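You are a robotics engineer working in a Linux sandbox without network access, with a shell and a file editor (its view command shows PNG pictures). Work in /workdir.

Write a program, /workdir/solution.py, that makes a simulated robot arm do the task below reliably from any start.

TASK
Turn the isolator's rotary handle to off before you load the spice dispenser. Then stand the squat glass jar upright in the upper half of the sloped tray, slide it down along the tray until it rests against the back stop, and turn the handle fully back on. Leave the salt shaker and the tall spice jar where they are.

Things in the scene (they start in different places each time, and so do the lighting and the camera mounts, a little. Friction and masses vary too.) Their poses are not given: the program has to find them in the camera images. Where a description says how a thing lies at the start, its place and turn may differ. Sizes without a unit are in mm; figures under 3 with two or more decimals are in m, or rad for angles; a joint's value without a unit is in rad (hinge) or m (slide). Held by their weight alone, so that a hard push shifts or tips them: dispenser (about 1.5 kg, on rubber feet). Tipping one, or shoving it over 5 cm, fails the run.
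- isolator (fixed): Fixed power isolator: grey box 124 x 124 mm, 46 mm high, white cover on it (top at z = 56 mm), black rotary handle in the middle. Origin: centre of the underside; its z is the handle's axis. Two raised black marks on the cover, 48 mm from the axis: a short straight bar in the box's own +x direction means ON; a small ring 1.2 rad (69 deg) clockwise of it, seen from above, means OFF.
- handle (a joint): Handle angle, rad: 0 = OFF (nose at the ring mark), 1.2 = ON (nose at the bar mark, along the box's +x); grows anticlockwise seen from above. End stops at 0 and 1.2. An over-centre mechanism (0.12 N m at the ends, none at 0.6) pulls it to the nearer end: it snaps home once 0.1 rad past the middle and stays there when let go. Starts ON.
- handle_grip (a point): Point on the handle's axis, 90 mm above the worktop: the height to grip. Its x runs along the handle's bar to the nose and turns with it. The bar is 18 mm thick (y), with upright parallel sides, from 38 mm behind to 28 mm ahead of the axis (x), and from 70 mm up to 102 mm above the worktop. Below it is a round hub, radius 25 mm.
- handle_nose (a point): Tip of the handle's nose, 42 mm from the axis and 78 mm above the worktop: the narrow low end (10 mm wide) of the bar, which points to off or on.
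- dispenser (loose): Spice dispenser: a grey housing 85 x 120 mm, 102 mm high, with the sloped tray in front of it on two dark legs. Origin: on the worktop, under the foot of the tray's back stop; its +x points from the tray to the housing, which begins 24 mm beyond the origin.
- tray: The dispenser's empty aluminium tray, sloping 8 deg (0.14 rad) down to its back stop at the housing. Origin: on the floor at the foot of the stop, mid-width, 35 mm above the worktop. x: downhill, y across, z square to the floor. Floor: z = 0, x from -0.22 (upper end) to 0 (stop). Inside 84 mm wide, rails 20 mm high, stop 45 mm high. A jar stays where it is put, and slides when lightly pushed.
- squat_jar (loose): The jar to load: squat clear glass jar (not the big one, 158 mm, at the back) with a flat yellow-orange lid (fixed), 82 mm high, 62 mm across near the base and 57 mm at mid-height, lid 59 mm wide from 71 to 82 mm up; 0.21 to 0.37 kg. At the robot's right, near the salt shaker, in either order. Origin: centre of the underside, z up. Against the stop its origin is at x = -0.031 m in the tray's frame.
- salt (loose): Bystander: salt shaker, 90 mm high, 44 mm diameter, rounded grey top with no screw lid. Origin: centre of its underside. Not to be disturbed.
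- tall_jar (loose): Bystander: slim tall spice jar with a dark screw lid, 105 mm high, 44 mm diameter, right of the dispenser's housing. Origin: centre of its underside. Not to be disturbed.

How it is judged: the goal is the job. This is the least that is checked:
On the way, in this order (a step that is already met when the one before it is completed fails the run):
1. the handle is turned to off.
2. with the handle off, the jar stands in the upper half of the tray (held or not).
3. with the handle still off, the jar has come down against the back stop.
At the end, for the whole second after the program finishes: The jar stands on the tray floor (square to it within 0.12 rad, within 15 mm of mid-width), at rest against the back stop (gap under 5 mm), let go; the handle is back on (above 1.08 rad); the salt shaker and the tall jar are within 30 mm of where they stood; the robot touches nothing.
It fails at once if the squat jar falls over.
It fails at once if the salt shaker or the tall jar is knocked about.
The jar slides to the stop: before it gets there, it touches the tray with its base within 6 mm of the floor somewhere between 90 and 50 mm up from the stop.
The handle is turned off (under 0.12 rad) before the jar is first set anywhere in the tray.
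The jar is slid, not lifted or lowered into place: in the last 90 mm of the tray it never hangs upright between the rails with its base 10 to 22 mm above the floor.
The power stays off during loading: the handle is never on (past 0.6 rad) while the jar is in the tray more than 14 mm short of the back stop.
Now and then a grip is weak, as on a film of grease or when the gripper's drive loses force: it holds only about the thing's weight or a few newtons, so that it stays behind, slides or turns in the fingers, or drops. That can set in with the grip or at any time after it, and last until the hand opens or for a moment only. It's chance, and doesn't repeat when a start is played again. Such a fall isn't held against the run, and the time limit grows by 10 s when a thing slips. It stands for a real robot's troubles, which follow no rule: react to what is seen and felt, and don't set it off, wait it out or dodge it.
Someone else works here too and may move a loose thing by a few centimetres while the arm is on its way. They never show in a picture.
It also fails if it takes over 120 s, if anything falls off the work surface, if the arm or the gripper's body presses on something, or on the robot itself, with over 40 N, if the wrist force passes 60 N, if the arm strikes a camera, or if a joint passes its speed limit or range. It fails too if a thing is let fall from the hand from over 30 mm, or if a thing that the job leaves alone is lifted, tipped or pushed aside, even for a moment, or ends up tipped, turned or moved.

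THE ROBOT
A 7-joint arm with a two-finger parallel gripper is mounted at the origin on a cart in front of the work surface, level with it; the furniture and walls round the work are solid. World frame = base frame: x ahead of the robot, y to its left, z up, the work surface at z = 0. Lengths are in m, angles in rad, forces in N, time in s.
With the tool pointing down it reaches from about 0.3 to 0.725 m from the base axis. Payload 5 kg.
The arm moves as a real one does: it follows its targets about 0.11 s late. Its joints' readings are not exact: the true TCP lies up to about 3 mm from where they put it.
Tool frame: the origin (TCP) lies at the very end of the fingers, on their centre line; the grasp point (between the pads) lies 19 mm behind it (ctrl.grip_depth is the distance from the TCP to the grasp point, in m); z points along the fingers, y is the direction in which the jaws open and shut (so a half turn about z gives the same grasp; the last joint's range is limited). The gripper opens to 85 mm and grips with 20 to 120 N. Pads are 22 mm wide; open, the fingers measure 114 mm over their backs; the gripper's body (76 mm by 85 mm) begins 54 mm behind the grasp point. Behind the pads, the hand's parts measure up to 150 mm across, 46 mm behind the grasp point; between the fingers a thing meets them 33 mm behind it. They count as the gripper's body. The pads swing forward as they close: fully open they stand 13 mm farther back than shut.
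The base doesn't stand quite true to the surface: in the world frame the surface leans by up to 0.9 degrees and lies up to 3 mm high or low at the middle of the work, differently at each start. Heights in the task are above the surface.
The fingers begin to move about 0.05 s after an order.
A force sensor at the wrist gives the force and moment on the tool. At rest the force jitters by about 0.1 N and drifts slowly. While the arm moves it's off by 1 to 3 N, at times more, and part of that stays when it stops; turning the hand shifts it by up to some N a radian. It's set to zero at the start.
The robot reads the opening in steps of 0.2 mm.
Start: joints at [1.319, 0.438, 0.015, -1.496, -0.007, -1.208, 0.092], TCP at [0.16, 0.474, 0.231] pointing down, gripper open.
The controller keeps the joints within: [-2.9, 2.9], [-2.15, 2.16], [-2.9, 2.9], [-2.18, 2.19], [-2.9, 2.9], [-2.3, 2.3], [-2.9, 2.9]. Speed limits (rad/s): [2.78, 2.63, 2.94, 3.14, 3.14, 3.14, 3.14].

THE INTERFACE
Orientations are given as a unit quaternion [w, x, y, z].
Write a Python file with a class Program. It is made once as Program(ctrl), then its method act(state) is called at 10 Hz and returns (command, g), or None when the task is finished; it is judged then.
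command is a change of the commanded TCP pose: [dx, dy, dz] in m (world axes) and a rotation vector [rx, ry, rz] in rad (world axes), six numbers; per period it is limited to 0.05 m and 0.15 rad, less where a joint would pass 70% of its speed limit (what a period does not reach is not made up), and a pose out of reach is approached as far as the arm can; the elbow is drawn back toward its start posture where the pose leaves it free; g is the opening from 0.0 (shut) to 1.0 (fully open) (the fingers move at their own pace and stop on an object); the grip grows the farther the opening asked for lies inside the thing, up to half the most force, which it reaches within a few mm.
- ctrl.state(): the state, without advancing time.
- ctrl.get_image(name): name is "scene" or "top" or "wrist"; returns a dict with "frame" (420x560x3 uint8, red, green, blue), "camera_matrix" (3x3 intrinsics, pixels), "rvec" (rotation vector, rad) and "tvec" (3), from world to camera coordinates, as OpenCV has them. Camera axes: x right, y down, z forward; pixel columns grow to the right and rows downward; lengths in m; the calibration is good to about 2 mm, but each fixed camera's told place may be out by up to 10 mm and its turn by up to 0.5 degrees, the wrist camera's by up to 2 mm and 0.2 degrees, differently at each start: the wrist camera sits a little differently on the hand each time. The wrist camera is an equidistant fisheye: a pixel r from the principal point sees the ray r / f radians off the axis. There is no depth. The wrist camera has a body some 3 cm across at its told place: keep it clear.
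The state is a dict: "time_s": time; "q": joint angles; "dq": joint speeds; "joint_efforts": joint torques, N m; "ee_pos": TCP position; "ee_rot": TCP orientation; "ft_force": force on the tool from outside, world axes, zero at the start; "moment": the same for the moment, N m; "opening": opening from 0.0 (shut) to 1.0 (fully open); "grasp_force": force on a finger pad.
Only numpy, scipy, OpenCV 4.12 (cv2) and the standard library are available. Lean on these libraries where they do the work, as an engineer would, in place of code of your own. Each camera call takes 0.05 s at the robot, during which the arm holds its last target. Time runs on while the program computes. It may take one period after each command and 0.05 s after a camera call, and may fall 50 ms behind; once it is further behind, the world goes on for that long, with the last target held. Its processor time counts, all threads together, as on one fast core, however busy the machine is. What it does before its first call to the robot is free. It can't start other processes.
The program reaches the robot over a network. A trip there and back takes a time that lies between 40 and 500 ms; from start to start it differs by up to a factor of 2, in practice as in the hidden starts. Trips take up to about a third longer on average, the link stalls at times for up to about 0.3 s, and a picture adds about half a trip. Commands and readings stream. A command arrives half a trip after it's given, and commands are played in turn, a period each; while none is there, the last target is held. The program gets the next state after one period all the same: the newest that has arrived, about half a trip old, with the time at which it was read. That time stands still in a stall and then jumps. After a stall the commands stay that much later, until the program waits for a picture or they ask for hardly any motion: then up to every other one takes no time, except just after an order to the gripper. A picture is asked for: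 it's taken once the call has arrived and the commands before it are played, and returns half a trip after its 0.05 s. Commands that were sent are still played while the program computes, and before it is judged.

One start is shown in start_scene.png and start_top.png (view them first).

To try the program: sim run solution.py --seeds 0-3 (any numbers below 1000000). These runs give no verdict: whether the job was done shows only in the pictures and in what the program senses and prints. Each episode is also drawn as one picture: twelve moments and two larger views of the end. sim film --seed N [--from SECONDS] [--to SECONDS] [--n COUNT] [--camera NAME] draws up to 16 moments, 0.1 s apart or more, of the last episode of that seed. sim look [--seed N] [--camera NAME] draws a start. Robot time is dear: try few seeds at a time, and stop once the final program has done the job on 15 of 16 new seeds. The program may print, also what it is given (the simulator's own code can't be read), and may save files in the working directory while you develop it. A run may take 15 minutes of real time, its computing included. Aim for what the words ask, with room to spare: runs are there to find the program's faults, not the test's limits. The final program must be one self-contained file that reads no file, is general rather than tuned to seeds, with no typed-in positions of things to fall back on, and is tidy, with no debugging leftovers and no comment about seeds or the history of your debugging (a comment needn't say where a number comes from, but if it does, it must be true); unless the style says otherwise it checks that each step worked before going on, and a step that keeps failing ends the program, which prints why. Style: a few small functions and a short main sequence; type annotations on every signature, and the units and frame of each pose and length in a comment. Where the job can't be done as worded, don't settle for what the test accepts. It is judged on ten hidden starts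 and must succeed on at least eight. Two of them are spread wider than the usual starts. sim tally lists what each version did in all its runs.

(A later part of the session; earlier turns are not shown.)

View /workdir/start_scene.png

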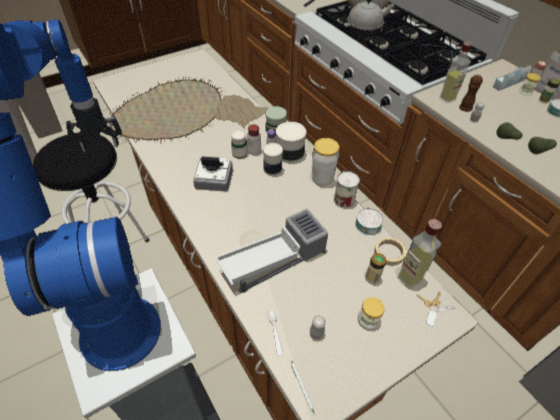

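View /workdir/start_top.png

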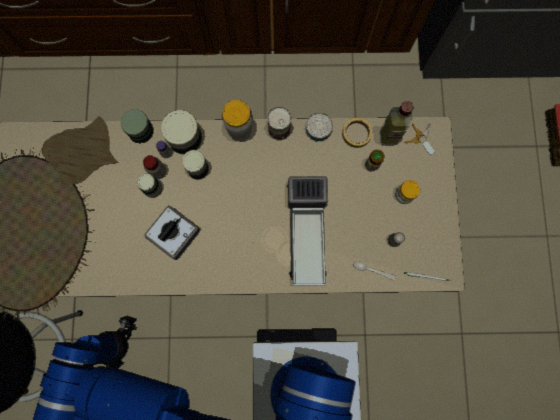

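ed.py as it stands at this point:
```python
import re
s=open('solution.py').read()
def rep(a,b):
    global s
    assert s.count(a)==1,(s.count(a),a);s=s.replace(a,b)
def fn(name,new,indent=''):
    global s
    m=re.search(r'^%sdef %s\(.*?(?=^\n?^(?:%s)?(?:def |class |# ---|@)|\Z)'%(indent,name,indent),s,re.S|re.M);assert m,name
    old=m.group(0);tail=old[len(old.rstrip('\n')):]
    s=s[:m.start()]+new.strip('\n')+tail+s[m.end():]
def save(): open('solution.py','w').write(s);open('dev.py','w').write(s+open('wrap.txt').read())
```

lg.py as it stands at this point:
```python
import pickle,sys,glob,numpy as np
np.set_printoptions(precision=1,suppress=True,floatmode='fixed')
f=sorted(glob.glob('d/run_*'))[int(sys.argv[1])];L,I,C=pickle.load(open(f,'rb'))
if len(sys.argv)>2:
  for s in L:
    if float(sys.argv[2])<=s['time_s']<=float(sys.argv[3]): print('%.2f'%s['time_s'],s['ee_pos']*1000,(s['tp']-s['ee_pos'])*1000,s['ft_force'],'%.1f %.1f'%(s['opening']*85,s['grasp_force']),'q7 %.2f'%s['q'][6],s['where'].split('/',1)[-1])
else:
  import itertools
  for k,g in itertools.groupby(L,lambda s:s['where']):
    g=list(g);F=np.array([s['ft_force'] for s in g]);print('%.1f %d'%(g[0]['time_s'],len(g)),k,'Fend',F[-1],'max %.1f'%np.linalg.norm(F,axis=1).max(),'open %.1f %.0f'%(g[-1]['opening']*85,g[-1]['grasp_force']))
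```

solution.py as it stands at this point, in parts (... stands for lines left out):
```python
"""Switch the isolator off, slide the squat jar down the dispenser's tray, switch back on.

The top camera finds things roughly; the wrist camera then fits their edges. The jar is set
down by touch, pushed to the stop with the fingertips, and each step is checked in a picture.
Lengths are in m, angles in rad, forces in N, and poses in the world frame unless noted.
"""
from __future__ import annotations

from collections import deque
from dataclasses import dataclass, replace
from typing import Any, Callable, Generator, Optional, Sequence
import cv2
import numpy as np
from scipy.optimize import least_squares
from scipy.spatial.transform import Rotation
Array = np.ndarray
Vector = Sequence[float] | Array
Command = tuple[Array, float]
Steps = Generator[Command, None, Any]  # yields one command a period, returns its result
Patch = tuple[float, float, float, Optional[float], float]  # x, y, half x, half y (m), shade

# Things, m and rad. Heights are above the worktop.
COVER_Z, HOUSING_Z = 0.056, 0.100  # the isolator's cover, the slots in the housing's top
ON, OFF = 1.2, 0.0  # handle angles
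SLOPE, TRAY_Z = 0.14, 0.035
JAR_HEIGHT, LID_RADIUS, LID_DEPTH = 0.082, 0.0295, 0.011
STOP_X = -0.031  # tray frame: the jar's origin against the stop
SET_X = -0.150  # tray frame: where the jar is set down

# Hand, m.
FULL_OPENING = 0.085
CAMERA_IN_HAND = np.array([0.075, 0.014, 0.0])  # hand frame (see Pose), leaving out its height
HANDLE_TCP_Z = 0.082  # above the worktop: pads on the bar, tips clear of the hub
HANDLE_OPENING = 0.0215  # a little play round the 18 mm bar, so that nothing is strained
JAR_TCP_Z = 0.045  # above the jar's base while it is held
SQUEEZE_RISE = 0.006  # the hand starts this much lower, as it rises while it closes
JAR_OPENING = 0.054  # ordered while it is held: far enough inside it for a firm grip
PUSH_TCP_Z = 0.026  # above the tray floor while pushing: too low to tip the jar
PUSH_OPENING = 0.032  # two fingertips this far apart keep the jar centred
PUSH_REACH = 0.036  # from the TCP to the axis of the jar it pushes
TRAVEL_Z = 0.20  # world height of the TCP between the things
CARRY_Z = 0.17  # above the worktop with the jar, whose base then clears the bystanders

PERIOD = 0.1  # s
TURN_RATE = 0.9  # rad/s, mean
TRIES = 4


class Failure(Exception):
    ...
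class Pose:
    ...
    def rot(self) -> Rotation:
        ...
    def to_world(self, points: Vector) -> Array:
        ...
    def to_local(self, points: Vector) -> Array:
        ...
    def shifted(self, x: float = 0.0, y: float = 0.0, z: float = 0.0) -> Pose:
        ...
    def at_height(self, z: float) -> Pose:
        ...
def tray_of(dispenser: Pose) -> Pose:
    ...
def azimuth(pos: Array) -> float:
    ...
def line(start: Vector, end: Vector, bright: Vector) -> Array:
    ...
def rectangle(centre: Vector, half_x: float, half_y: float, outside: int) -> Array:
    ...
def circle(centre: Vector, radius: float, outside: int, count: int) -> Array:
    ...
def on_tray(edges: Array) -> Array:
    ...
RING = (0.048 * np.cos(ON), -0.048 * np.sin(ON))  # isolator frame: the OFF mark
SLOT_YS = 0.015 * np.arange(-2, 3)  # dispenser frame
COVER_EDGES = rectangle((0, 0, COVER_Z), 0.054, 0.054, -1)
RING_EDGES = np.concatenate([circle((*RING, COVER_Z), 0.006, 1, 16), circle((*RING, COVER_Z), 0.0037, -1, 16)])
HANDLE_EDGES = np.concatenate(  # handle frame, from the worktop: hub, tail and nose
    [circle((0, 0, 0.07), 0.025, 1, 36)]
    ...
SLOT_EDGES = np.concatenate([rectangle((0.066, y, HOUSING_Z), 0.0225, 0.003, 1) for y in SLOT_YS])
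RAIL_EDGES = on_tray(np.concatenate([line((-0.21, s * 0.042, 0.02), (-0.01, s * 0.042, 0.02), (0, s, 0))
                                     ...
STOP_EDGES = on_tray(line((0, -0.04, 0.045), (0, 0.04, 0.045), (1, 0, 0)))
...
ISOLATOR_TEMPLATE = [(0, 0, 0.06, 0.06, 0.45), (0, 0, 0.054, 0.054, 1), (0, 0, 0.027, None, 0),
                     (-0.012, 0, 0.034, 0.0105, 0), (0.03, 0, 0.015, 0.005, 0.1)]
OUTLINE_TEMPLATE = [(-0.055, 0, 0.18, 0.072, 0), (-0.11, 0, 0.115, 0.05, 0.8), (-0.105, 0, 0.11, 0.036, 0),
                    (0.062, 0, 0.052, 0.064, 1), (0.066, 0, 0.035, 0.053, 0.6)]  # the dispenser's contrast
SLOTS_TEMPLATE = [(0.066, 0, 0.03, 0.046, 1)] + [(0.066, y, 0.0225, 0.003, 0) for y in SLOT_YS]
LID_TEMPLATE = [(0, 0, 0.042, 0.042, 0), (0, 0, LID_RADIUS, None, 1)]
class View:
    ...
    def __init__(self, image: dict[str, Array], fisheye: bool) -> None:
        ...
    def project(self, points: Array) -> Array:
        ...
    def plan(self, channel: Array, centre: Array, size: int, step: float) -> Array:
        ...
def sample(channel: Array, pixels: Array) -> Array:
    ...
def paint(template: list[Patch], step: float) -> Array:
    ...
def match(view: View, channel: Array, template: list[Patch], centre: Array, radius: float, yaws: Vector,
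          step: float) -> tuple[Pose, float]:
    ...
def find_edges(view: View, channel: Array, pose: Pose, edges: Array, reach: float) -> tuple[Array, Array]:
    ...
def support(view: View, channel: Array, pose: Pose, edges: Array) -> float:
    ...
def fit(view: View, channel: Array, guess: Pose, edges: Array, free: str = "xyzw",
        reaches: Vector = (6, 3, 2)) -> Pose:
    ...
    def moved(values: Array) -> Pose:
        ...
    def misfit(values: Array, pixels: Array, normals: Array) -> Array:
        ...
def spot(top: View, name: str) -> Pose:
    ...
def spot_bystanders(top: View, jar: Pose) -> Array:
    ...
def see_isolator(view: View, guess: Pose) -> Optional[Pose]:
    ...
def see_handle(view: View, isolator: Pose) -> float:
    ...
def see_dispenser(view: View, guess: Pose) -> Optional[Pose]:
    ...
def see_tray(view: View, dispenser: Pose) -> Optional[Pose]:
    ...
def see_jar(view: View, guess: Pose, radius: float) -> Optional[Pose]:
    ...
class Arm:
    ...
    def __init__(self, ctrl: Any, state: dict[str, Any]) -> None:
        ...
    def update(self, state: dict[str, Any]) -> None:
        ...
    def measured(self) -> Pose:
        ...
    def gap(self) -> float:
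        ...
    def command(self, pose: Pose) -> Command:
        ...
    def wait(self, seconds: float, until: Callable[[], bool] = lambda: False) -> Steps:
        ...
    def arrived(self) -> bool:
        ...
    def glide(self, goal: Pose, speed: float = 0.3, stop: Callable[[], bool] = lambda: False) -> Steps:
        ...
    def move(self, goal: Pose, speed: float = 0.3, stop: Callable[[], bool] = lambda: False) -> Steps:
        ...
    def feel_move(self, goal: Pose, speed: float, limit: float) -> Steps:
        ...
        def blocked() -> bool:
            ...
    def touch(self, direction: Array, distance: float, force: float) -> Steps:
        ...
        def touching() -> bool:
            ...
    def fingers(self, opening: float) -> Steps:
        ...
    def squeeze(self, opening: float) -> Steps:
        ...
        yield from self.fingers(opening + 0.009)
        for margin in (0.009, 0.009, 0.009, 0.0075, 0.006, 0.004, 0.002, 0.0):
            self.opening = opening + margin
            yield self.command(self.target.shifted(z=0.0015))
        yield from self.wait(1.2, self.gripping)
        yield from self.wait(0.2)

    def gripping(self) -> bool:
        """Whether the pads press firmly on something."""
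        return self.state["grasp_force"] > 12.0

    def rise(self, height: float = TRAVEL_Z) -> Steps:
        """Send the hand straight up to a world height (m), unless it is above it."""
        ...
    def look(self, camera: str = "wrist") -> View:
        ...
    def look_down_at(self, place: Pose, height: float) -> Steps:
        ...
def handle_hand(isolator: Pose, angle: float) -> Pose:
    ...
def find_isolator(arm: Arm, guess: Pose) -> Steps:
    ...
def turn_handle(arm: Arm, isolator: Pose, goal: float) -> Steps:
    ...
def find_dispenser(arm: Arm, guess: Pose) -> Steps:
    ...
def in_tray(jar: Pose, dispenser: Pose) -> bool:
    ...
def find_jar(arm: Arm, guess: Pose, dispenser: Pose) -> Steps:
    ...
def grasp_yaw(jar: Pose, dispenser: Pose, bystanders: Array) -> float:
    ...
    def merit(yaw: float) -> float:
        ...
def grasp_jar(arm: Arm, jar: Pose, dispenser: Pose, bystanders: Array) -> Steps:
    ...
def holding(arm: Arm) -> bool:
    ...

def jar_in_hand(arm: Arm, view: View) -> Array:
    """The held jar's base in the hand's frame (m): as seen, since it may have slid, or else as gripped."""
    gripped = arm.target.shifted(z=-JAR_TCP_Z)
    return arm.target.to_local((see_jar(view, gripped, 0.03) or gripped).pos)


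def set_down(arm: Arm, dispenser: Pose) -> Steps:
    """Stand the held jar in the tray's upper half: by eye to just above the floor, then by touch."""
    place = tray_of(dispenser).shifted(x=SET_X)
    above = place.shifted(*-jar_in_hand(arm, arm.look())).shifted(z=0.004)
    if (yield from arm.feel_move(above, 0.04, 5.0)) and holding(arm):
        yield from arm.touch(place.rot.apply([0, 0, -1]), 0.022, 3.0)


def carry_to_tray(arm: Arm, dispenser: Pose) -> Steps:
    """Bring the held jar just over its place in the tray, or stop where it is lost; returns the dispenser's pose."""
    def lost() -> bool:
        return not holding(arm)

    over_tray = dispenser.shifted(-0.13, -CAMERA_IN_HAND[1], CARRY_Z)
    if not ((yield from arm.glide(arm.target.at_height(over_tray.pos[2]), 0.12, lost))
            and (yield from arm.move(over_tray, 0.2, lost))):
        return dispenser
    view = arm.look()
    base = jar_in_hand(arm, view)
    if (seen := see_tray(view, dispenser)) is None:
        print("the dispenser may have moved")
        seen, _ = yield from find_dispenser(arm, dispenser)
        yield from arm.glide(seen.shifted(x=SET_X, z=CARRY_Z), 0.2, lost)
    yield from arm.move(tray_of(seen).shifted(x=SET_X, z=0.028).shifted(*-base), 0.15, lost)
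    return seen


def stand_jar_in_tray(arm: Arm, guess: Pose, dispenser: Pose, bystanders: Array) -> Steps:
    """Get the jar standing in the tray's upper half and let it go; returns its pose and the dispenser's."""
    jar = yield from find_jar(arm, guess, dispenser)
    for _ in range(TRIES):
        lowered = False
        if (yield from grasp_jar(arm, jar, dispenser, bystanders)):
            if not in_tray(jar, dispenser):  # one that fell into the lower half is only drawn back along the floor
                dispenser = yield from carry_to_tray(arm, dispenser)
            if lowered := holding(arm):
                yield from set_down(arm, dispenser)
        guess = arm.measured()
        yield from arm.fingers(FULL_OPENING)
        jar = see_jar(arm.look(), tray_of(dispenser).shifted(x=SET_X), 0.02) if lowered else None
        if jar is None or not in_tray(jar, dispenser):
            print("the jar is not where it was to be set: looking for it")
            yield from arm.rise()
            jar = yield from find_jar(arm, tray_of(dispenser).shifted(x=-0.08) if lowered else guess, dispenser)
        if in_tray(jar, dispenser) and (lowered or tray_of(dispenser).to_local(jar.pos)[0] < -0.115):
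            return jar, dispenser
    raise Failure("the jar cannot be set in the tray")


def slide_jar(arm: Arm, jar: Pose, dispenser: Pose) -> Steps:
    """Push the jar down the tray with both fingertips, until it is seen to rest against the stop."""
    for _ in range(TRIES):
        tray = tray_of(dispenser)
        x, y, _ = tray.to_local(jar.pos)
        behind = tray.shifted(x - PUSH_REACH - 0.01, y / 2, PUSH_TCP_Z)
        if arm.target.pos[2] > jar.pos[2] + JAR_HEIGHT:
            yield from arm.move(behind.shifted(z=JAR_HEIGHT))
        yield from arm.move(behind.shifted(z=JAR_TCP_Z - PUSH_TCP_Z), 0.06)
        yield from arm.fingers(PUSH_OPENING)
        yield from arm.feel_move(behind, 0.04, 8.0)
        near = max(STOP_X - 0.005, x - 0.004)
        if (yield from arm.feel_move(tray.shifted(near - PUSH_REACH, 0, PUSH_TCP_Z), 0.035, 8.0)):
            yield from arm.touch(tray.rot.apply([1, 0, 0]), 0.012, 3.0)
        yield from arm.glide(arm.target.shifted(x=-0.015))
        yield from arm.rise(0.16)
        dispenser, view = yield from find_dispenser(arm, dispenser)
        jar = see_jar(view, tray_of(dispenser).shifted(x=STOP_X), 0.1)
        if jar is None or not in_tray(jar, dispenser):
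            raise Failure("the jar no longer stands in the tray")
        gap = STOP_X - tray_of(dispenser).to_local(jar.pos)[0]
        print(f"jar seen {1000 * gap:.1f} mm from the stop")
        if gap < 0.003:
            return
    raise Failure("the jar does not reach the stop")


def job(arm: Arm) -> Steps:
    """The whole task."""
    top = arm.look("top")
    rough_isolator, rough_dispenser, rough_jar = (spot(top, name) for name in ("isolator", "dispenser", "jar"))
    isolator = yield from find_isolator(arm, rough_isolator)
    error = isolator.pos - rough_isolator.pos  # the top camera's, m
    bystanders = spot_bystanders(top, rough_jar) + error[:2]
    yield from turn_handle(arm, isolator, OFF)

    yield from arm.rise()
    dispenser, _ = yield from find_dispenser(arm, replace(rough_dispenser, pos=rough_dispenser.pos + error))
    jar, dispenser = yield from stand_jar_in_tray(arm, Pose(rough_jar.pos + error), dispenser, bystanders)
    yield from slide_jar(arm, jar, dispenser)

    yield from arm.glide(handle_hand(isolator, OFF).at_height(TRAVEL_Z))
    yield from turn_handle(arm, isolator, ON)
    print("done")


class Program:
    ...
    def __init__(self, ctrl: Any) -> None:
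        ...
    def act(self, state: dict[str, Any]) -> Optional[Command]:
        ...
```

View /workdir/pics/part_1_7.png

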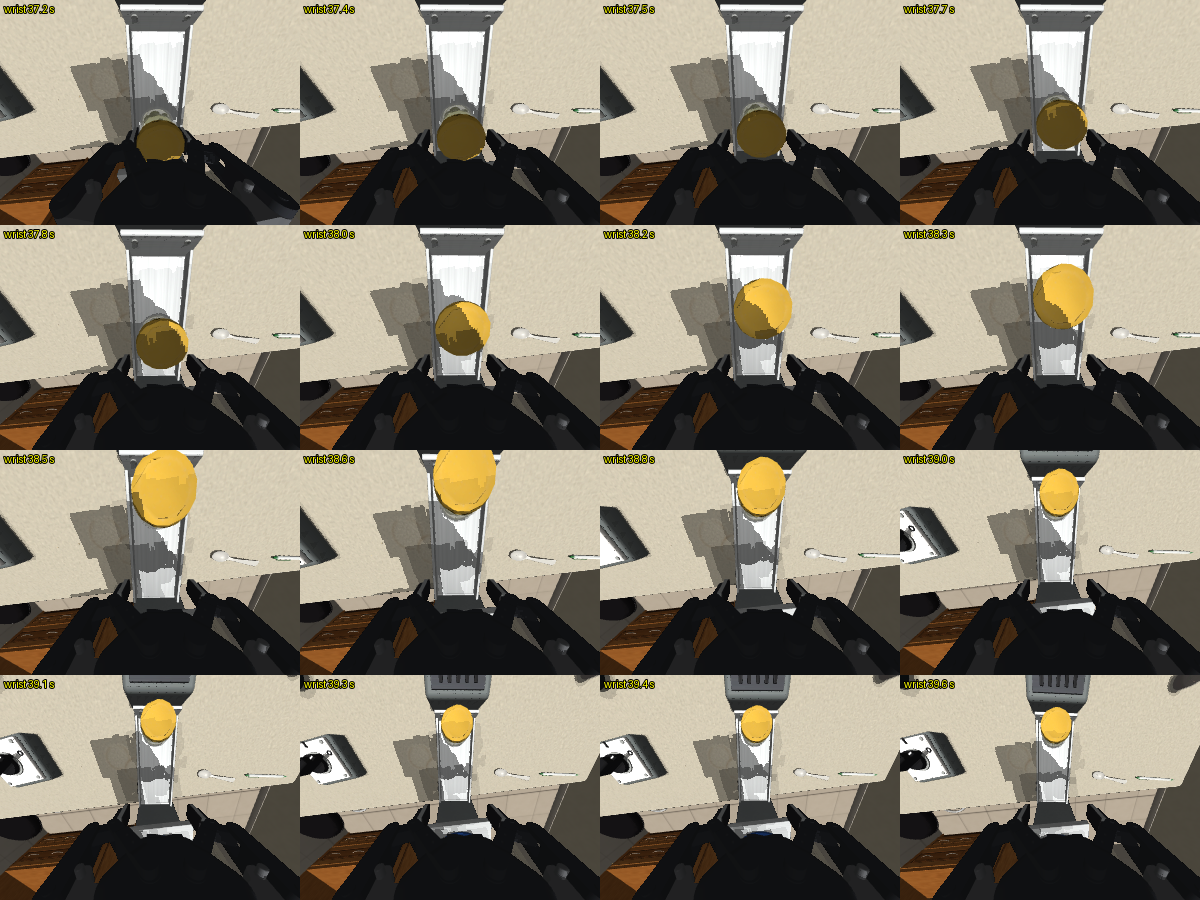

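```bash
cd /workdir; cat > e3.py <<'E'
from ed import *
rep("    def gripping(",'''    def release(self) -> Steps:
        """Open the hand, slowly at first so that the thing settles without a jolt."""
        for self.opening in np.linspace(self.gap() - 0.002, self.gap() + 0.004, 13):
            yield self.command(self.target)
        yield from self.fingers(FULL_OPENING)

    def gripping(''')
rep("""        yield from arm.fingers(FULL_OPENING)
        jar = see""","""        yield from (arm.release() if lowered else arm.fingers(FULL_OPENING))
        jar = see""")
save()
E
python3 e3.py && time sim run dev.py --seeds 5,7 | grep -v spot; for k in -1 -2; do python3 lg.py $k 0 200| grep -E "release"; echo; done
```

```text
seed 5: ran (72.02 s, 1.27 s of it while the program computed)
  peaks (forces smoothed over 0.04 s; joint_speed as a share of its limit): {'wrist_N': 18.03, 'joint_speed': 0.47}
  printed:
      4.5 see_isolator #1 (array([0.4738, 0.2883, 0.001 ]), -0.675) cpu 0.22
    /workdir/d/run_1799220971.201.pkl
    handle seen at -0.01 rad
      18.9 see_dispenser #3 (array([0.6307, 0.1017, 0.0017]), -0.115) cpu 0.06
      22.0 see_jar #4 (array([ 0.5128, -0.189 , -0.006 ]), -0.115) cpu 0.03
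      22.0 see_jar #4 (array([ 0.5235, -0.1902, -0.008 ]), 0.0) cpu 0.03
      22.0 grasp_yaw #4 0.15148987354652466 cpu 0.00
      24.9 see_jar #5 (array([ 0.5224, -0.1899, -0.0063]), 0.151) cpu 0.03
      33.4 see_jar #6 (array([0.4981, 0.101 , 0.1226]), -0.115) cpu 0.05
      33.4 jar_in_hand #6 [-0.0016, -0.0019, -0.0491] cpu 0.05
      33.4 see_tray #6 (array([0.6297, 0.1016, 0.0017]), -0.113) cpu 0.01
      35.2 see_jar #7 None cpu 0.06
      35.2 jar_in_hand #7 [-0.0, 0.0, -0.045] cpu 0.06
      43.4 see_jar #8 None cpu 0.05
    the jar is not where it was to be set: looking for it
      46.8 see_jar #9 (array([0.6001, 0.1078, 0.0378]), -0.113) cpu 0.04
      58.3 see_dispenser #10 (array([0.6314, 0.1017, 0.0014]), -0.115) cpu 0.06
      58.3 see_jar #10 (array([0.5994, 0.1053, 0.0328]), -0.115) cpu 0.03
    jar seen 0.3 mm from the stop
    handle seen at 1.19 rad
    done
seed 7: ran (65.93 s, 1.32 s of it while the program computed)
  peaks (forces smoothed over 0.04 s; joint_speed as a share of its limit): {'wrist_N': 28.54, 'joint_speed': 0.44}
  printed:
      4.2 see_isolator #1 (array([0.4953, 0.3476, 0.005 ]), 0.083) cpu 0.22
    /workdir/d/run_1799220971.758.pkl
    handle seen at -0.02 rad
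      17.6 see_dispenser #3 (array([ 0.5437, -0.035 ,  0.0035]), -0.144) cpu 0.06
      20.1 see_jar #4 (array([ 0.4426, -0.2115, -0.0041]), -0.144) cpu 0.03
      20.1 see_jar #4 (array([ 0.4535, -0.2131, -0.006 ]), 0.0) cpu 0.03
      20.1 grasp_yaw #4 -0.13926495821957147 cpu 0.00
      22.7 see_jar #5 (array([ 0.4519, -0.2138, -0.0051]), -0.139) cpu 0.03
      29.7 see_jar #6 (array([ 0.4144, -0.0296,  0.1344]), -0.144) cpu 0.05
      29.7 jar_in_hand #6 [0.0013, 0.0008, -0.0391] cpu 0.05
      29.7 see_tray #6 (array([ 0.5432, -0.0342,  0.0035]), -0.138) cpu 0.02
      31.4 see_jar #7 (array([ 0.4016, -0.0128,  0.0872]), -0.138) cpu 0.05
      31.4 jar_in_hand #7 [0.0027, 0.0025, -0.0388] cpu 0.05
      38.5 see_jar #8 None cpu 0.05
    the jar is not where it was to be set: looking for it
      41.5 see_jar #9 (array([ 0.5137, -0.0301,  0.0379]), -0.138) cpu 0.03
      52.8 see_dispenser #10 (array([ 0.5438, -0.0351,  0.0031]), -0.142) cpu 0.06
      52.8 see_jar #10 (array([ 0.5129, -0.0283,  0.0344]), -0.142) cpu 0.03
    jar seen -0.3 mm from the stop
    handle seen at 1.20 rad
    done
seed 5 drawn, picture: /workdir/pics/film_12_5.png
seed 7 drawn, picture: /workdir/pics/film_12_7.png
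2 run
36.56 [398.1 -16.3  95.5] [-0.1 -0.3  0.1] [-0.0 -1.1  9.7] 58.0 68.3 q7 0.14 release
36.64 [398.2 -16.3  95.4] [-0.1 -0.2  0.2] [ 0.1 -1.1 13.8] 58.0 68.7 q7 0.14 release
36.75 [398.3 -16.4  95.4] [-0.3 -0.2  0.2] [ 0.3 -1.0 18.8] 58.0 69.3 q7 0.14 release
36.83 [398.4 -16.4  95.3] [-0.3 -0.1  0.3] [ 0.6 -0.6 19.9] 58.0 69.4 q7 0.14 release
36.89 [398.4 -16.4  95.4] [-0.3 -0.2  0.2] [ 0.8 -0.4 19.5] 58.0 69.4 q7 0.14 release
36.98 [398.3 -16.3  95.4] [-0.3 -0.2  0.2] [ 1.0 -0.4 19.0] 58.0 69.4 q7 0.14 release
37.12 [398.3 -16.4  95.4] [-0.3 -0.1  0.2] [ 1.4 -0.4 18.3] 58.0 69.3 q7 0.14 release
37.23 [398.3 -16.3  95.4] [-0.3 -0.2  0.2] [ 1.7 -0.5 17.7] 58.0 69.2 q7 0.14 release
37.33 [398.3 -16.3  95.4] [-0.2 -0.2  0.2] [ 1.7 -0.7 12.4] 58.2 57.1 q7 0.14 release
37.45 [398.2 -16.3  95.4] [-0.2 -0.2  0.2] [ 1.0 -1.4  3.4] 58.6 38.5 q7 0.14 release
37.55 [398.1 -16.3  95.3] [-0.1 -0.3  0.3] [-0.0 -1.3 -2.4] 59.0 23.6 q7 0.14 release
37.65 [398.2 -16.2  95.3] [-0.1 -0.3  0.3] [-0.2 -1.2 -3.2] 59.6 12.1 q7 0.13 release
37.73 [398.1 -16.2  95.3] [-0.1 -0.3  0.3] [-0.0 -1.2 -3.2] 60.0 4.0 q7 0.13 release
37.85 [398.1 -16.2  95.3] [-0.1 -0.3  0.3] [-0.2 -1.2 -0.2] 60.4 0.0 q7 0.13 release/fingers/wait
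37.90 [398.1 -16.3  95.4] [-0.1 -0.3  0.2] [-0.2 -1.3 -0.1] 60.8 0.0 q7 0.13 release/fingers/wait
38.03 [398.1 -16.3  95.4] [-0.0 -0.2  0.2] [-0.1 -1.3 -0.2] 61.4 0.0 q7 0.13 release/fingers/wait
38.15 [397.9 -16.3  95.4] [ 0.2 -0.2  0.2] [ 0.1 -1.0  0.1] 62.0 0.0 q7 0.13 release/fingers/wait
38.23 [397.3 -16.3  95.5] [ 0.8 -0.2  0.1] [-0.1 -1.1 -0.0] 66.6 0.0 q7 0.13 release/fingers/wait
38.31 [397.2 -16.4  95.5] [ 0.9 -0.2  0.1] [-0.1 -1.2 -0.1] 76.8 0.0 q7 0.13 release/fingers/wait
38.41 [397.1 -16.3  95.5] [ 1.0 -0.2  0.1] [-0.1 -1.2 -0.0] 85.0 0.0 q7 0.13 release/fingers/wait

41.27 [488.0 118.5  97.9] [-0.2 -0.7  0.1] [ 1.7 -0.8  0.5] 57.6 64.9 q7 0.41 release
41.40 [488.3 118.6  97.9] [-0.5 -0.8  0.1] [ 1.6 -0.7  0.6] 57.6 64.9 q7 0.41 release
41.51 [488.3 118.5  97.7] [-0.5 -0.8  0.2] [ 3.9 -1.8 10.4] 57.6 65.8 q7 0.41 release
41.61 [488.3 118.5  97.7] [-0.5 -0.7  0.3] [ 2.9 -2.3 10.7] 57.6 65.8 q7 0.41 release
41.68 [488.3 118.5  97.7] [-0.6 -0.7  0.3] [ 3.0 -2.3 10.6] 57.6 65.8 q7 0.41 release
41.76 [488.4 118.5  97.7] [-0.6 -0.7  0.2] [ 3.0 -2.3 10.7] 57.6 65.8 q7 0.41 release
41.86 [488.4 118.5  97.7] [-0.6 -0.7  0.3] [ 2.9 -2.4 10.6] 57.6 65.8 q7 0.41 release
41.98 [488.3 118.5  97.7] [-0.6 -0.8  0.3] [ 2.9 -2.4 10.7] 57.6 65.8 q7 0.41 release
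42.08 [488.3 118.5  97.7] [-0.5 -0.7  0.3] [ 2.9 -2.3 10.6] 57.6 65.8 q7 0.41 release
42.19 [488.3 118.5  97.7] [-0.5 -0.7  0.3] [ 2.7 -2.1  8.3] 57.8 57.1 q7 0.41 release
42.31 [488.3 118.6  97.7] [-0.5 -0.8  0.3] [ 1.8 -1.2  2.1] 58.2 34.8 q7 0.41 release
42.40 [488.3 118.6  97.6] [-0.5 -0.8  0.3] [ 1.6 -0.6 -2.4] 58.6 16.4 q7 0.41 release
42.46 [488.3 118.5  97.6] [-0.5 -0.8  0.3] [ 1.4 -0.5 -3.5] 59.0 8.3 q7 0.41 release
42.61 [488.3 118.5  97.7] [-0.5 -0.8  0.3] [ 1.9 -0.7 -0.9] 59.6 1.3 q7 0.41 release/fingers/wait
42.68 [488.3 118.6  97.7] [-0.5 -0.8  0.3] [ 1.4 -0.5 -0.1] 60.0 0.0 q7 0.41 release/fingers/wait
42.78 [488.3 118.6  97.6] [-0.5 -0.8  0.3] [ 1.5 -0.5  0.1] 60.6 0.0 q7 0.41 release/fingers/wait
42.90 [488.3 118.5  97.6] [-0.5 -0.7  0.3] [ 1.4 -0.5 -0.0] 61.0 0.0 q7 0.41 release/fingers/wait
43.01 [488.2 118.5  97.7] [-0.5 -0.7  0.3] [ 2.2 -0.3 -0.2] 61.6 0.0 q7 0.41 release/fingers/wait
43.08 [487.6 118.3  97.7] [ 0.2 -0.5  0.2] [ 1.4 -0.5  0.2] 66.2 0.0 q7 0.41 release/fingers/wait
43.17 [487.5 118.3  97.8] [ 0.3 -0.5  0.2] [ 1.4 -0.6  0.0] 79.6 0.0 q7 0.41 release/fingers/wait
43.28 [487.4 118.3  97.8] [ 0.4 -0.5  0.2] [ 1.4 -0.5  0.0] 85.0 0.0 q7 0.41 release/fingers/wait


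real	1m37.122s
user	0m0.038s
sys	0m0.005s
```

```bash
cd /workdir; cat > e4.py <<'E'
from ed import *
fn('release','''
    def loosen(self) -> Steps:
        """Ease a firm grip to about 5 N, at which the thing slips in the pads when it is pressed."""
        self.opening = self.gap() + 0.0012
        for _ in range(TRIES):
            yield from self.wait(1.0)
            excess = self.state["grasp_force"] - 5.0
            if abs(excess) < 2.5:
                return
            self.opening += np.clip(excess / 20e3, -0.0003, 0.0008)  # the grip changes by about 20 N a mm
''','    ')
rep("JAR_TCP_Z = 0.045","JAR_TCP_Z = 0.049")
rep("CARRY_Z = 0.17 ","CARRY_Z = 0.172 ")
rep("SET_X = -0.150  # tray frame: where the jar is set down","SET_X = -0.150  # tray frame: where the jar is set down\nLET_GO_X = -0.039  # tray frame: where it is let go, to be pushed the rest of the way")
fn('set_down','''
def set_down(arm: Arm, dispenser: Pose) -> Steps:
    """Stand the held jar in the tray's upper half: by eye to just above it, then by touch; returns whether felt."""
    place = tray_of(dispenser).shifted(x=SET_X)
    above = place.shifted(*-jar_in_hand(arm, arm.look())).shifted(z=0.004)
    return ((yield from arm.feel_move(above, 0.04, 5.0)) and holding(arm)
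            and (yield from arm.touch(place.rot.apply([0, 0, -1]), 0.022, 3.0)))


def guide_jar(arm: Arm) -> Steps:
    """Slide the jar down the tray in a light grip, since on a slick tray it would run away by itself.

    The hand sinks as it goes, so that the jar keeps to the floor and the pads slip instead.
    """
    yield from arm.loosen()
    yield from arm.glide(arm.target.shifted(z=-0.002))
    yield from arm.feel_move(arm.target.shifted(x=LET_GO_X - SET_X, z=-0.006), 0.035, 25.0)
''')
fn('stand_jar_in_tray','''
def load_jar(arm: Arm, guess: Pose, dispenser: Pose, bystanders: Array) -> Steps:
    """Stand the jar in the tray's upper half, guide it down and let go; returns its pose and the dispenser's."""
    jar = yield from find_jar(arm, guess, dispenser)
    for _ in range(TRIES):
        lowered = False
        if (yield from grasp_jar(arm, jar, dispenser, bystanders)):
            if not in_tray(jar, dispenser):  # one that fell into the lower half is only drawn back along the floor
                dispenser = yield from carry_to_tray(arm, dispenser)
            if (lowered := holding(arm)) and (yield from set_down(arm, dispenser)):
                yield from guide_jar(arm)
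        hand, tray = arm.measured(), tray_of(dispenser)
        yield from arm.fingers(FULL_OPENING)
        jar = see_jar(arm.look(), tray.shifted(x=tray.to_local(hand.pos)[0]), 0.02) if lowered else None
        if jar is None or not in_tray(jar, dispenser):
            print("the jar is not under the hand in the tray: looking for it")
            yield from arm.rise()
            jar = yield from find_jar(arm, tray.shifted(x=-0.08) if lowered else hand, dispenser)
        if in_tray(jar, dispenser) and (lowered or tray.to_local(jar.pos)[0] < -0.115):
            return jar, dispenser
    raise Failure("the jar cannot be set in the tray")
''')
rep("yield from stand_jar_in_tray(","yield from load_jar(")
s=__import__('ed');s.s=s.s.replace("slide_jar(","seat_jar(")
rep("Push the jar down the tray with both fingertips, until","Push the jar on down the tray with both fingertips, until")
rep("""down by touch, pushed to the stop with the fingertips, and each step is checked in a picture.""","""down by touch, guided along the floor in a light grip, and pushed home with the fingertips.""")
save()
E
python3 e4.py && time sim run dev.py --seeds 6-8 | grep -v spot; for k in -1 -2 -3; do python3 lg.py $k 0 200| grep -E "guide" | awk 'NR%2'; echo; done
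```

```text
seed 6: ran (65.47 s, 0.63 s of it while the program computed)
  peaks (forces smoothed over 0.04 s; joint_speed as a share of its limit): {'wrist_N': 22.2, 'joint_speed': 0.48}
  printed:
      3.5 see_isolator #1 (array([0.4788, 0.3923, 0.0047]), -0.061) cpu 0.21
    /workdir/d/run_1799221135.679.pkl
    handle seen at 0.00 rad
      17.1 see_dispenser #3 (array([0.6437, 0.0036, 0.0052]), -0.064) cpu 0.06
      19.7 see_jar #4 (array([ 0.4657, -0.1947,  0.0019]), -0.064) cpu 0.04
      19.7 see_jar #4 (array([ 0.4766, -0.1953,  0.0001]), 0.0) cpu 0.02
      19.7 grasp_yaw #4 0.11106696577525138 cpu 0.00
      22.2 see_jar #5 (array([ 0.4759, -0.1959,  0.0026]), 0.111) cpu 0.02
      29.3 see_jar #6 (array([ 0.5148, -0.0015,  0.1341]), -0.064) cpu 0.03
      29.3 jar_in_hand #6 [0.0017, 0.0007, -0.0431] cpu 0.03
      29.3 see_tray #6 (array([0.6431, 0.0036, 0.0052]), -0.066) cpu 0.02
      31.0 see_jar #7 (array([0.4985, 0.0129, 0.0878]), -0.066) cpu 0.04
      31.0 jar_in_hand #7 [0.0016, 0.0004, -0.0442] cpu 0.04
      43.0 see_jar #8 (array([0.5988, 0.0067, 0.0448]), -0.066) cpu 0.03
      52.9 see_dispenser #9 (array([0.6438, 0.0037, 0.0055]), -0.064) cpu 0.05
      52.9 see_jar #9 (array([0.6119, 0.0061, 0.0388]), -0.064) cpu 0.03
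    jar seen 0.5 mm from the stop
    handle seen at 1.20 rad
    done
seed 7: ran (70.7 s, 0.78 s of it while the program computed)
  peaks (forces smoothed over 0.04 s; joint_speed as a share of its limit): {'wrist_N': 30.22, 'joint_speed': 0.44}
  printed:
      3.7 see_isolator #1 (array([0.4953, 0.3476, 0.005 ]), 0.082) cpu 0.20
    /workdir/d/run_1799221136.169.pkl
    handle seen at -0.00 rad
      18.1 see_dispenser #3 (array([ 0.5436, -0.035 ,  0.0035]), -0.144) cpu 0.06
      20.4 see_jar #4 (array([ 0.4426, -0.2115, -0.0038]), -0.144) cpu 0.03
      20.4 see_jar #4 (array([ 0.4535, -0.2131, -0.006 ]), 0.0) cpu 0.03
      20.4 grasp_yaw #4 -0.13927311977723422 cpu 0.00
      22.9 see_jar #5 (array([ 0.452 , -0.2138, -0.0047]), -0.139) cpu 0.02
      29.9 see_jar #6 (array([ 0.4144, -0.029 ,  0.1248]), -0.144) cpu 0.03
      29.9 jar_in_hand #6 [0.0013, 0.0014, -0.0507] cpu 0.03
      29.9 see_tray #6 (array([ 0.5431, -0.0343,  0.0035]), -0.14) cpu 0.02
      31.6 see_jar #7 (array([ 0.4007, -0.0134,  0.0861]), -0.14) cpu 0.03
      31.6 jar_in_hand #7 [0.0021, 0.0021, -0.0516] cpu 0.03
      43.4 see_jar #8 None cpu 0.04
    the jar is not under the hand in the tray: looking for it
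      47.0 see_jar #9 (array([ 0.5136, -0.0271,  0.0382]), -0.14) cpu 0.03
      57.7 see_dispenser #10 (array([ 0.5437, -0.0351,  0.0032]), -0.143) cpu 0.08
      57.7 see_jar #10 (array([ 0.5124, -0.0289,  0.0345]), -0.143) cpu 0.04
    jar seen 0.0 mm from the stop
    handle seen at 1.21 rad
    done
seed 8: ran (68.53 s, 0.59 s of it while the program computed)
  peaks (forces smoothed over 0.04 s; joint_speed as a share of its limit): {'wrist_N': 18.03, 'joint_speed': 0.57}; upsets: ['squat_jar was moved 16 mm at 22.8 s']
  printed:
      3.7 see_isolator #1 (array([ 0.5212,  0.331 , -0.0016]), -0.296) cpu 0.20
    /workdir/d/run_1799221137.372.pkl
    handle seen at 0.01 rad
      18.5 see_dispenser #3 (array([0.5586, 0.0076, 0.0028]), 0.14) cpu 0.06
      21.4 see_jar #4 (array([ 0.5414, -0.388 , -0.0004]), 0.14) cpu 0.03
      21.4 see_jar #4 (array([ 0.5523, -0.3865, -0.0025]), 0.0) cpu 0.03
      21.4 grasp_yaw #4 0.18936163315355903 cpu 0.00
      24.1 see_jar #5 (array([ 0.5597, -0.3731, -0.0007]), 0.189) cpu 0.03
    the jar has moved
      24.1 grasp_yaw #5 0.11202144220666321 cpu 0.00
      26.4 see_jar #6 (array([ 0.5597, -0.3733, -0.0007]), 0.112) cpu 0.03
      34.1 see_jar #7 (array([ 0.4322, -0.0226,  0.1329]), 0.14) cpu 0.04
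      34.1 jar_in_hand #7 [0.0006, 0.0017, -0.0418] cpu 0.04
      34.1 see_tray #7 (array([0.558 , 0.0074, 0.0028]), 0.141) cpu 0.02
      35.8 see_jar #8 (array([ 0.4164, -0.0109,  0.0845]), 0.141) cpu 0.04
      35.8 jar_in_hand #8 [0.0027, 0.0035, -0.0435] cpu 0.04
      45.7 see_jar #9 (array([0.5173, 0.0003, 0.0411]), 0.141) cpu 0.04
      55.5 see_dispenser #10 (array([0.5587, 0.0076, 0.0025]), 0.141) cpu 0.05
      55.5 see_jar #10 (array([0.5278, 0.0028, 0.0343]), 0.141) cpu 0.03
    jar seen -0.4 mm from the stop
    handle seen at 1.20 rad
    done
seed 6 drawn, picture: /workdir/pics/film_15_6.png
seed 7 drawn, picture: /workdir/pics/film_15_7.png
seed 8 drawn, picture: /workdir/pics/film_15_8.png
3 run
40.08 [415.3 -16.2 101.2] [-0.7 -0.3  0.2] [-0.1  2.1  7.1] 57.4 65.0 q7 -0.08 guide_jar/loosen/wait
40.35 [415.4 -16.3 101.0] [-0.8 -0.1  0.4] [-0.3  2.7 17.6] 57.4 65.6 q7 -0.08 guide_jar/loosen/wait
40.48 [415.4 -16.3 101.0] [-0.8 -0.1  0.4] [-0.6  2.9 15.9] 57.4 65.5 q7 -0.08 guide_jar/loosen/wait
40.68 [416.0 -16.0 101.2] [-1.4 -0.4  0.2] [-0.6  1.9 -2.2] 58.6 7.5 q7 -0.08 guide_jar/loosen/wait
40.92 [415.9 -16.1 101.2] [-1.3 -0.3  0.2] [-0.6  1.8 -2.4] 58.6 7.5 q7 -0.08 guide_jar/loosen/wait
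41.15 [414.9 -16.1 101.4] [-0.5 -0.3 -1.0] [-1.0  1.9 -2.5] 58.6 7.5 q7 -0.08 guide_jar/glide
41.32 [414.5 -16.2 101.4] [ 0.0 -0.3 -2.1] [-0.7  1.9 -2.5] 58.6 7.5 q7 -0.08 guide_jar/feel_move/glide
41.55 [415.1 -16.1 101.8] [ 1.5 -0.0 -2.8] [-0.8  1.9 -2.5] 58.6 7.5 q7 -0.08 guide_jar/feel_move/glide
41.74 [415.1 -16.1 101.7] [ 5.6  0.5 -3.6] [-0.7  2.0 -2.3] 58.6 7.5 q7 -0.08 guide_jar/feel_move/glide
41.85 [414.6 -16.1 100.9] [12.0  1.4 -3.9] [0.6 1.0 5.9] 58.6 7.7 q7 -0.08 guide_jar/feel_move/glide
42.15 [417.7 -16.0  99.6] [16.4  2.3 -4.2] [-0.6  2.1 16.4] 58.6 7.8 q7 -0.08 guide_jar/feel_move/glide
42.34 [420.2 -15.8  99.3] [22.7  3.3 -5.5] [-1.1  1.7  8.9] 58.6 7.6 q7 -0.08 guide_jar/feel_move/glide
42.53 [426.9 -15.4  98.2] [25.8  4.3 -6.5] [-0.9  1.8 14.0] 58.6 7.7 q7 -0.08 guide_jar/feel_move/glide
42.74 [434.1 -13.9  97.0] [28.9  4.4 -7.3] [-0.7  1.4 16.3] 58.6 7.7 q7 -0.08 guide_jar/feel_move/glide
42.93 [442.6 -12.3  95.4] [31.0  4.2 -7.8] [-1.0  1.7 15.5] 58.6 7.8 q7 -0.07 guide_jar/feel_move/glide
43.13 [452.3 -11.1  93.5] [31.7  4.4 -7.9] [-0.9  1.8 15.9] 58.6 7.8 q7 -0.07 guide_jar/feel_move/glide
43.33 [462.7  -9.6  91.4] [31.1  4.3 -7.8] [-0.4  2.1 15.3] 58.6 7.8 q7 -0.06 guide_jar/feel_move/glide
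43.53 [473.3  -8.0  89.4] [29.3  4.1 -7.5] [-0.8  1.7 15.3] 58.6 7.8 q7 -0.06 guide_jar/feel_move/glide
43.72 [482.8  -6.6  87.4] [27.2  3.7 -7.1] [-1.0  2.1 15.5] 58.6 7.4 q7 -0.05 guide_jar/feel_move/glide
43.93 [493.5  -5.1  85.3] [22.4  3.0 -6.0] [-0.8  1.8 13.8] 58.6 7.0 q7 -0.04 guide_jar/feel_move/glide
44.12 [502.0  -3.8  83.5] [18.0  2.3 -5.1] [-0.8  2.0 14.2] 58.6 6.7 q7 -0.04 guide_jar/feel_move/glide
44.34 [510.2  -2.6  81.8] [11.8  1.4 -3.8] [-0.6  1.9 13.5] 58.6 6.3 q7 -0.03 guide_jar/feel_move/glide
44.55 [516.4  -1.7  80.5] [ 5.9  0.5 -2.6] [-0.2  1.9 11.5] 58.6 6.0 q7 -0.03 guide_jar/feel_move/wait
44.73 [520.0  -1.1  79.7] [ 2.3 -0.1 -1.8] [-0.5  2.0 13.2] 58.6 5.9 q7 -0.03 guide_jar/feel_move/wait
44.89 [522.1  -0.8  79.2] [ 0.2 -0.4 -1.3] [-0.8  2.1 12.6] 58.6 5.8 q7 -0.02 guide_jar/feel_move/wait

36.37 [400.7 -16.1 108.6] [-0.1 -0.2  0.1] [ 0.0 -1.3  7.3] 57.2 65.4 q7 0.14 guide_jar/loosen/wait
36.58 [401.0 -16.2 108.4] [-0.4 -0.1  0.2] [ 0.1 -1.3 16.9] 57.2 66.4 q7 0.14 guide_jar/loosen/wait
36.77 [400.9 -16.2 108.3] [-0.3 -0.2  0.3] [-0.1 -1.1 -2.1] 58.4 12.6 q7 0.14 guide_jar/loosen/wait
36.91 [400.8 -16.1 108.3] [-0.3 -0.3  0.3] [-0.1 -1.3 -2.2] 58.4 12.0 q7 0.14 guide_jar/loosen/wait
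37.15 [400.9 -15.9 108.3] [-0.3 -0.4  0.3] [ 0.0 -1.4 -2.2] 58.4 12.0 q7 0.14 guide_jar/loosen/wait
37.36 [400.8 -15.8 108.3] [-0.2 -0.6  0.3] [ 0.2 -1.1 -2.0] 58.4 12.0 q7 0.14 guide_jar/loosen/wait
37.58 [399.8 -16.3 108.5] [ 0.8 -0.1  0.1] [-0.2 -1.1 -3.1] 58.4 11.9 q7 0.14 guide_jar/loosen/wait
37.77 [399.5 -16.2 108.5] [ 1.0 -0.2  0.1] [ 0.1 -1.2 -3.0] 58.8 3.5 q7 0.14 guide_jar/loosen/wait
37.92 [399.6 -16.1 108.6] [ 1.0 -0.2  0.0] [-0.3 -1.1 -3.0] 58.8 3.4 q7 0.14 guide_jar/loosen/wait
38.17 [400.6 -16.0 109.0] [-0.1 -0.4 -0.3] [-0.1 -1.2 -3.2] 58.8 3.4 q7 0.14 guide_jar/loosen/wait
38.37 [400.6 -15.9 109.0] [-0.2 -0.4 -1.3] [-0.2 -1.2 -3.3] 58.8 3.4 q7 0.14 guide_jar/glide
38.58 [400.6 -15.9 109.0] [-0.1 -0.5 -2.4] [-0.2 -1.1 -3.2] 58.8 3.4 q7 0.14 guide_jar/feel_move/glide
38.73 [400.6 -15.8 109.0] [ 2.0 -0.8 -2.8] [-0.1 -1.1 -3.2] 58.8 3.4 q7 0.14 guide_jar/feel_move/glide
38.96 [400.5 -16.1 109.0] [ 6.2 -1.2 -3.6] [-0.2 -0.9 -3.4] 58.8 3.4 q7 0.14 guide_jar/feel_move/glide
39.16 [400.1 -16.2 108.4] [12.5 -1.8 -4.2] [ 0.8 -0.9 -1.1] 58.8 3.4 q7 0.14 guide_jar/feel_move/glide
39.37 [403.9 -16.1 107.1] [16.1 -3.0 -4.4] [-0.5 -1.3  7.4] 58.8 3.7 q7 0.14 guide_jar/feel_move/glide
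39.57 [410.2 -16.5 106.1] [18.7 -3.9 -5.1] [-0.3 -1.1  6.5] 58.8 3.7 q7 0.14 guide_jar/feel_move/glide
39.74 [416.8 -18.3 105.0] [21.8 -3.5 -5.9] [-0.4 -1.6  7.6] 58.8 3.7 q7 0.14 guide_jar/feel_move/glide
39.93 [424.4 -19.0 103.4] [24.6 -4.1 -6.5] [-0.4 -1.7  7.6] 58.8 4.0 q7 0.14 guide_jar/feel_move/glide
40.17 [435.6 -20.7 101.3] [23.9 -4.0 -6.4] [-0.4 -0.8  8.6] 58.8 4.6 q7 0.14 guide_jar/feel_move/glide
40.37 [445.4 -22.1  99.5] [24.5 -4.1 -6.6] [-0.2 -1.9 10.0] 58.8 5.3 q7 0.14 guide_jar/feel_move/glide
40.55 [455.2 -23.5  97.7] [24.6 -4.0 -6.8] [ 0.1 -1.4 11.8] 58.8 6.2 q7 0.14 guide_jar/feel_move/glide
40.77 [467.2 -25.2  95.5] [21.4 -3.6 -6.3] [-0.1 -1.3 16.0] 58.8 7.5 q7 0.14 guide_jar/feel_move/glide
40.98 [477.4 -26.7  93.6] [18.6 -3.1 -6.0] [-0.2 -1.5 15.9] 58.8 8.7 q7 0.15 guide_jar/feel_move/glide
41.16 [486.1 -27.9  92.1] [15.8 -2.7 -5.6] [ 0.1 -1.7 20.8] 58.8 10.4 q7 0.15 guide_jar/feel_move/glide
41.33 [493.6 -29.0  90.7] [ 2.8 -0.6 -1.9] [ 0.1 -1.5 21.9] 58.8 11.3 q7 0.15 guide_jar/feel_move/glide
41.54 [500.9 -30.1  89.4] [-10.1   1.5   1.8] [-0.2 -1.5 25.9] 58.8 12.4 q7 0.15 guide_jar/feel_move/glide
41.77 [504.0 -30.4  88.5] [-13.1   1.8   2.7] [ 9.0 -2.4 25.5] 58.8 13.5 q7 0.16 guide_jar/feel_move/wait
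41.98 [495.1 -29.8  88.9] [-4.3  1.2  2.3] [ 2.4 -1.7  7.4] 58.8 13.5 q7 0.16 guide_jar/feel_move/wait
42.02 [493.0 -29.3  89.3] [-2.1  0.7  1.9] [ 0.8 -1.6  2.2] 58.8 12.4 q7 0.16 guide_jar/feel_move/wait
42.37 [490.6 -28.9  90.4] [0.2 0.2 0.8] [-0.3 -1.4 -3.2] 58.8 10.9 q7 0.16 guide_jar/feel_move/wait
42.54 [490.9 -28.9  91.7] [-0.0  0.3 -0.5] [-0.1 -1.3 -3.3] 58.8 10.9 q7 0.16 guide_jar/feel_move/wait

35.07 [499.9  12.6 104.9] [-0.4  0.0  0.1] [ 0.8 -1.9  7.2] 57.6 65.3 q7 0.18 guide_jar/loosen/wait
35.27 [500.2  12.6 104.8] [-0.7  0.0  0.2] [ 0.9 -2.0 12.9] 57.6 65.8 q7 0.18 guide_jar/loosen/wait
35.48 [500.2  12.7 104.7] [-0.7 -0.0  0.3] [ 1.2 -1.4 -2.2] 58.8 14.7 q7 0.18 guide_jar/loosen/wait
35.67 [500.2  12.7 104.7] [-0.7 -0.0  0.3] [ 0.8 -1.5 -2.5] 58.8 14.5 q7 0.18 guide_jar/loosen/wait
35.88 [500.2  12.7 104.7] [-0.7 -0.0  0.3] [ 0.6 -1.5 -2.5] 58.8 14.5 q7 0.18 guide_jar/loosen/wait
36.07 [499.8  12.6 104.8] [-0.4  0.1  0.3] [ 0.3 -1.3 -2.4] 58.8 14.5 q7 0.18 guide_jar/loosen/wait
36.27 [499.1  12.5 104.8] [0.3 0.1 0.2] [ 0.7 -1.4 -2.5] 58.8 14.5 q7 0.18 guide_jar/loosen/wait
36.40 [499.0  12.6 104.9] [0.4 0.1 0.2] [ 0.7 -1.8 -2.7] 58.8 14.5 q7 0.18 guide_jar/loosen/wait
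36.67 [499.1  13.7 104.7] [ 0.4 -1.1  0.3] [ 0.7 -1.6 -2.3] 59.4 8.8 q7 0.18 guide_jar/loosen/wait
36.87 [499.1  13.7 104.7] [ 0.4 -1.1  0.3] [ 0.8 -1.5 -2.4] 59.4 8.8 q7 0.18 guide_jar/loosen/wait
37.08 [499.0  13.7 104.7] [ 0.4 -1.1  0.3] [ 0.7 -1.3 -2.3] 59.4 8.8 q7 0.18 guide_jar/loosen/wait
37.21 [499.0  13.2 104.7] [ 0.4 -0.5  0.3] [ 0.8 -1.4 -2.5] 59.4 8.8 q7 0.18 guide_jar/loosen/wait
37.47 [499.0  13.0 104.7] [ 0.4 -0.3  0.3] [ 0.8 -1.5 -2.6] 59.4 6.9 q7 0.18 guide_jar/loosen/wait
37.63 [499.1  13.0 104.9] [ 0.3 -0.3  0.1] [ 0.7 -1.5 -2.6] 59.4 6.9 q7 0.18 guide_jar/loosen/wait
37.82 [499.5  13.0 105.7] [-0.0 -0.4 -0.7] [ 0.8 -1.6 -2.7] 59.4 6.9 q7 0.18 guide_jar/loosen/wait
38.06 [499.5  13.0 105.7] [-0.2 -0.4 -1.7] [ 0.8 -1.6 -2.7] 59.4 6.9 q7 0.18 guide_jar/glide
38.27 [499.5  13.0 105.7] [-0.0 -0.3 -2.7] [ 0.8 -1.5 -2.7] 59.4 6.9 q7 0.18 guide_jar/feel_move/glide
38.47 [499.5  13.0 105.7] [ 2.1 -0.5 -3.1] [ 0.7 -1.6 -2.7] 59.4 6.9 q7 0.18 guide_jar/feel_move/glide
38.67 [499.6  12.7 105.7] [ 6.1 -0.4 -4.0] [ 0.8 -1.7 -2.7] 59.4 6.9 q7 0.18 guide_jar/feel_move/glide
38.87 [499.6  12.7 105.8] [12.0 -0.8 -5.1] [ 0.6 -1.6 -2.8] 59.4 6.9 q7 0.18 guide_jar/feel_move/glide
39.01 [502.8  12.1 105.3] [16.3 -0.7 -6.2] [ 0.6 -1.2 -2.5] 59.4 6.9 q7 0.18 guide_jar/feel_move/glide
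39.25 [510.9  12.1 102.3] [17.0 -1.3 -4.9] [ 0.4 -1.2 12.5] 59.6 8.0 q7 0.18 guide_jar/feel_move/glide
39.45 [517.9  11.5 101.2] [20.0 -1.4 -5.8] [ 0.4 -1.2 12.5] 59.6 8.0 q7 0.18 guide_jar/feel_move/glide
39.64 [526.0  10.9  99.9] [22.3 -1.5 -6.5] [ 0.4 -1.6 15.1] 59.6 8.2 q7 0.19 guide_jar/feel_move/glide
39.82 [534.2  10.3  98.5] [24.7 -1.6 -7.2] [ 0.4 -1.5 17.7] 59.6 8.5 q7 0.19 guide_jar/feel_move/glide
40.08 [547.5   9.4  96.1] [21.9 -1.4 -6.8] [ 0.8 -1.4 18.7] 59.6 9.0 q7 0.19 guide_jar/feel_move/glide
40.27 [557.8   8.7  94.1] [21.5 -1.3 -6.8] [ 0.4 -1.6 20.5] 59.6 9.4 q7 0.20 guide_jar/feel_move/glide
40.45 [567.5   8.0  92.3] [20.6 -1.2 -6.7] [ 0.3 -1.1 19.3] 59.6 9.6 q7 0.20 guide_jar/feel_move/glide
40.67 [579.0   7.3  90.1] [16.7 -0.9 -6.0] [ 0.5 -1.6 20.9] 59.6 9.9 q7 0.20 guide_jar/feel_move/glide
40.88 [588.2   6.6  88.3] [ 9.1 -0.5 -4.2] [ 0.8 -1.4 22.3] 59.6 10.2 q7 0.20 guide_jar/feel_move/glide
41.07 [595.7   6.2  86.7] [-5.9  0.4  0.9] [ 0.6 -1.4 21.5] 59.6 10.3 q7 0.21 guide_jar/feel_move/glide
41.23 [600.8   5.8  85.9] [-12.5   0.8   2.4] [ 1.0 -2.1 22.3] 59.6 10.3 q7 0.21 guide_jar/feel_move/wait
41.44 [598.2   6.0  83.9] [-9.9  0.6  4.4] [ 8.4 -2.2 20.7] 59.6 10.5 q7 0.21 guide_jar/feel_move/wait
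41.67 [589.1   6.3  85.4] [-0.9  0.3  2.9] [ 0.7 -1.5 -2.4] 59.6 8.7 q7 0.21 guide_jar/feel_move/wait
41.86 [588.7   5.7  86.7] [-0.4  1.0  1.6] [ 1.0 -1.4 -2.6] 59.6 8.7 q7 0.21 guide_jar/feel_move/wait
42.04 [588.5   7.0  88.1] [-0.3 -0.4  0.2] [ 0.6 -1.5 -2.5] 59.6 8.7 q7 0.21 guide_jar/feel_move/wait


real	1m49.536s
user	0m0.026s
sys	0m0.015s
```

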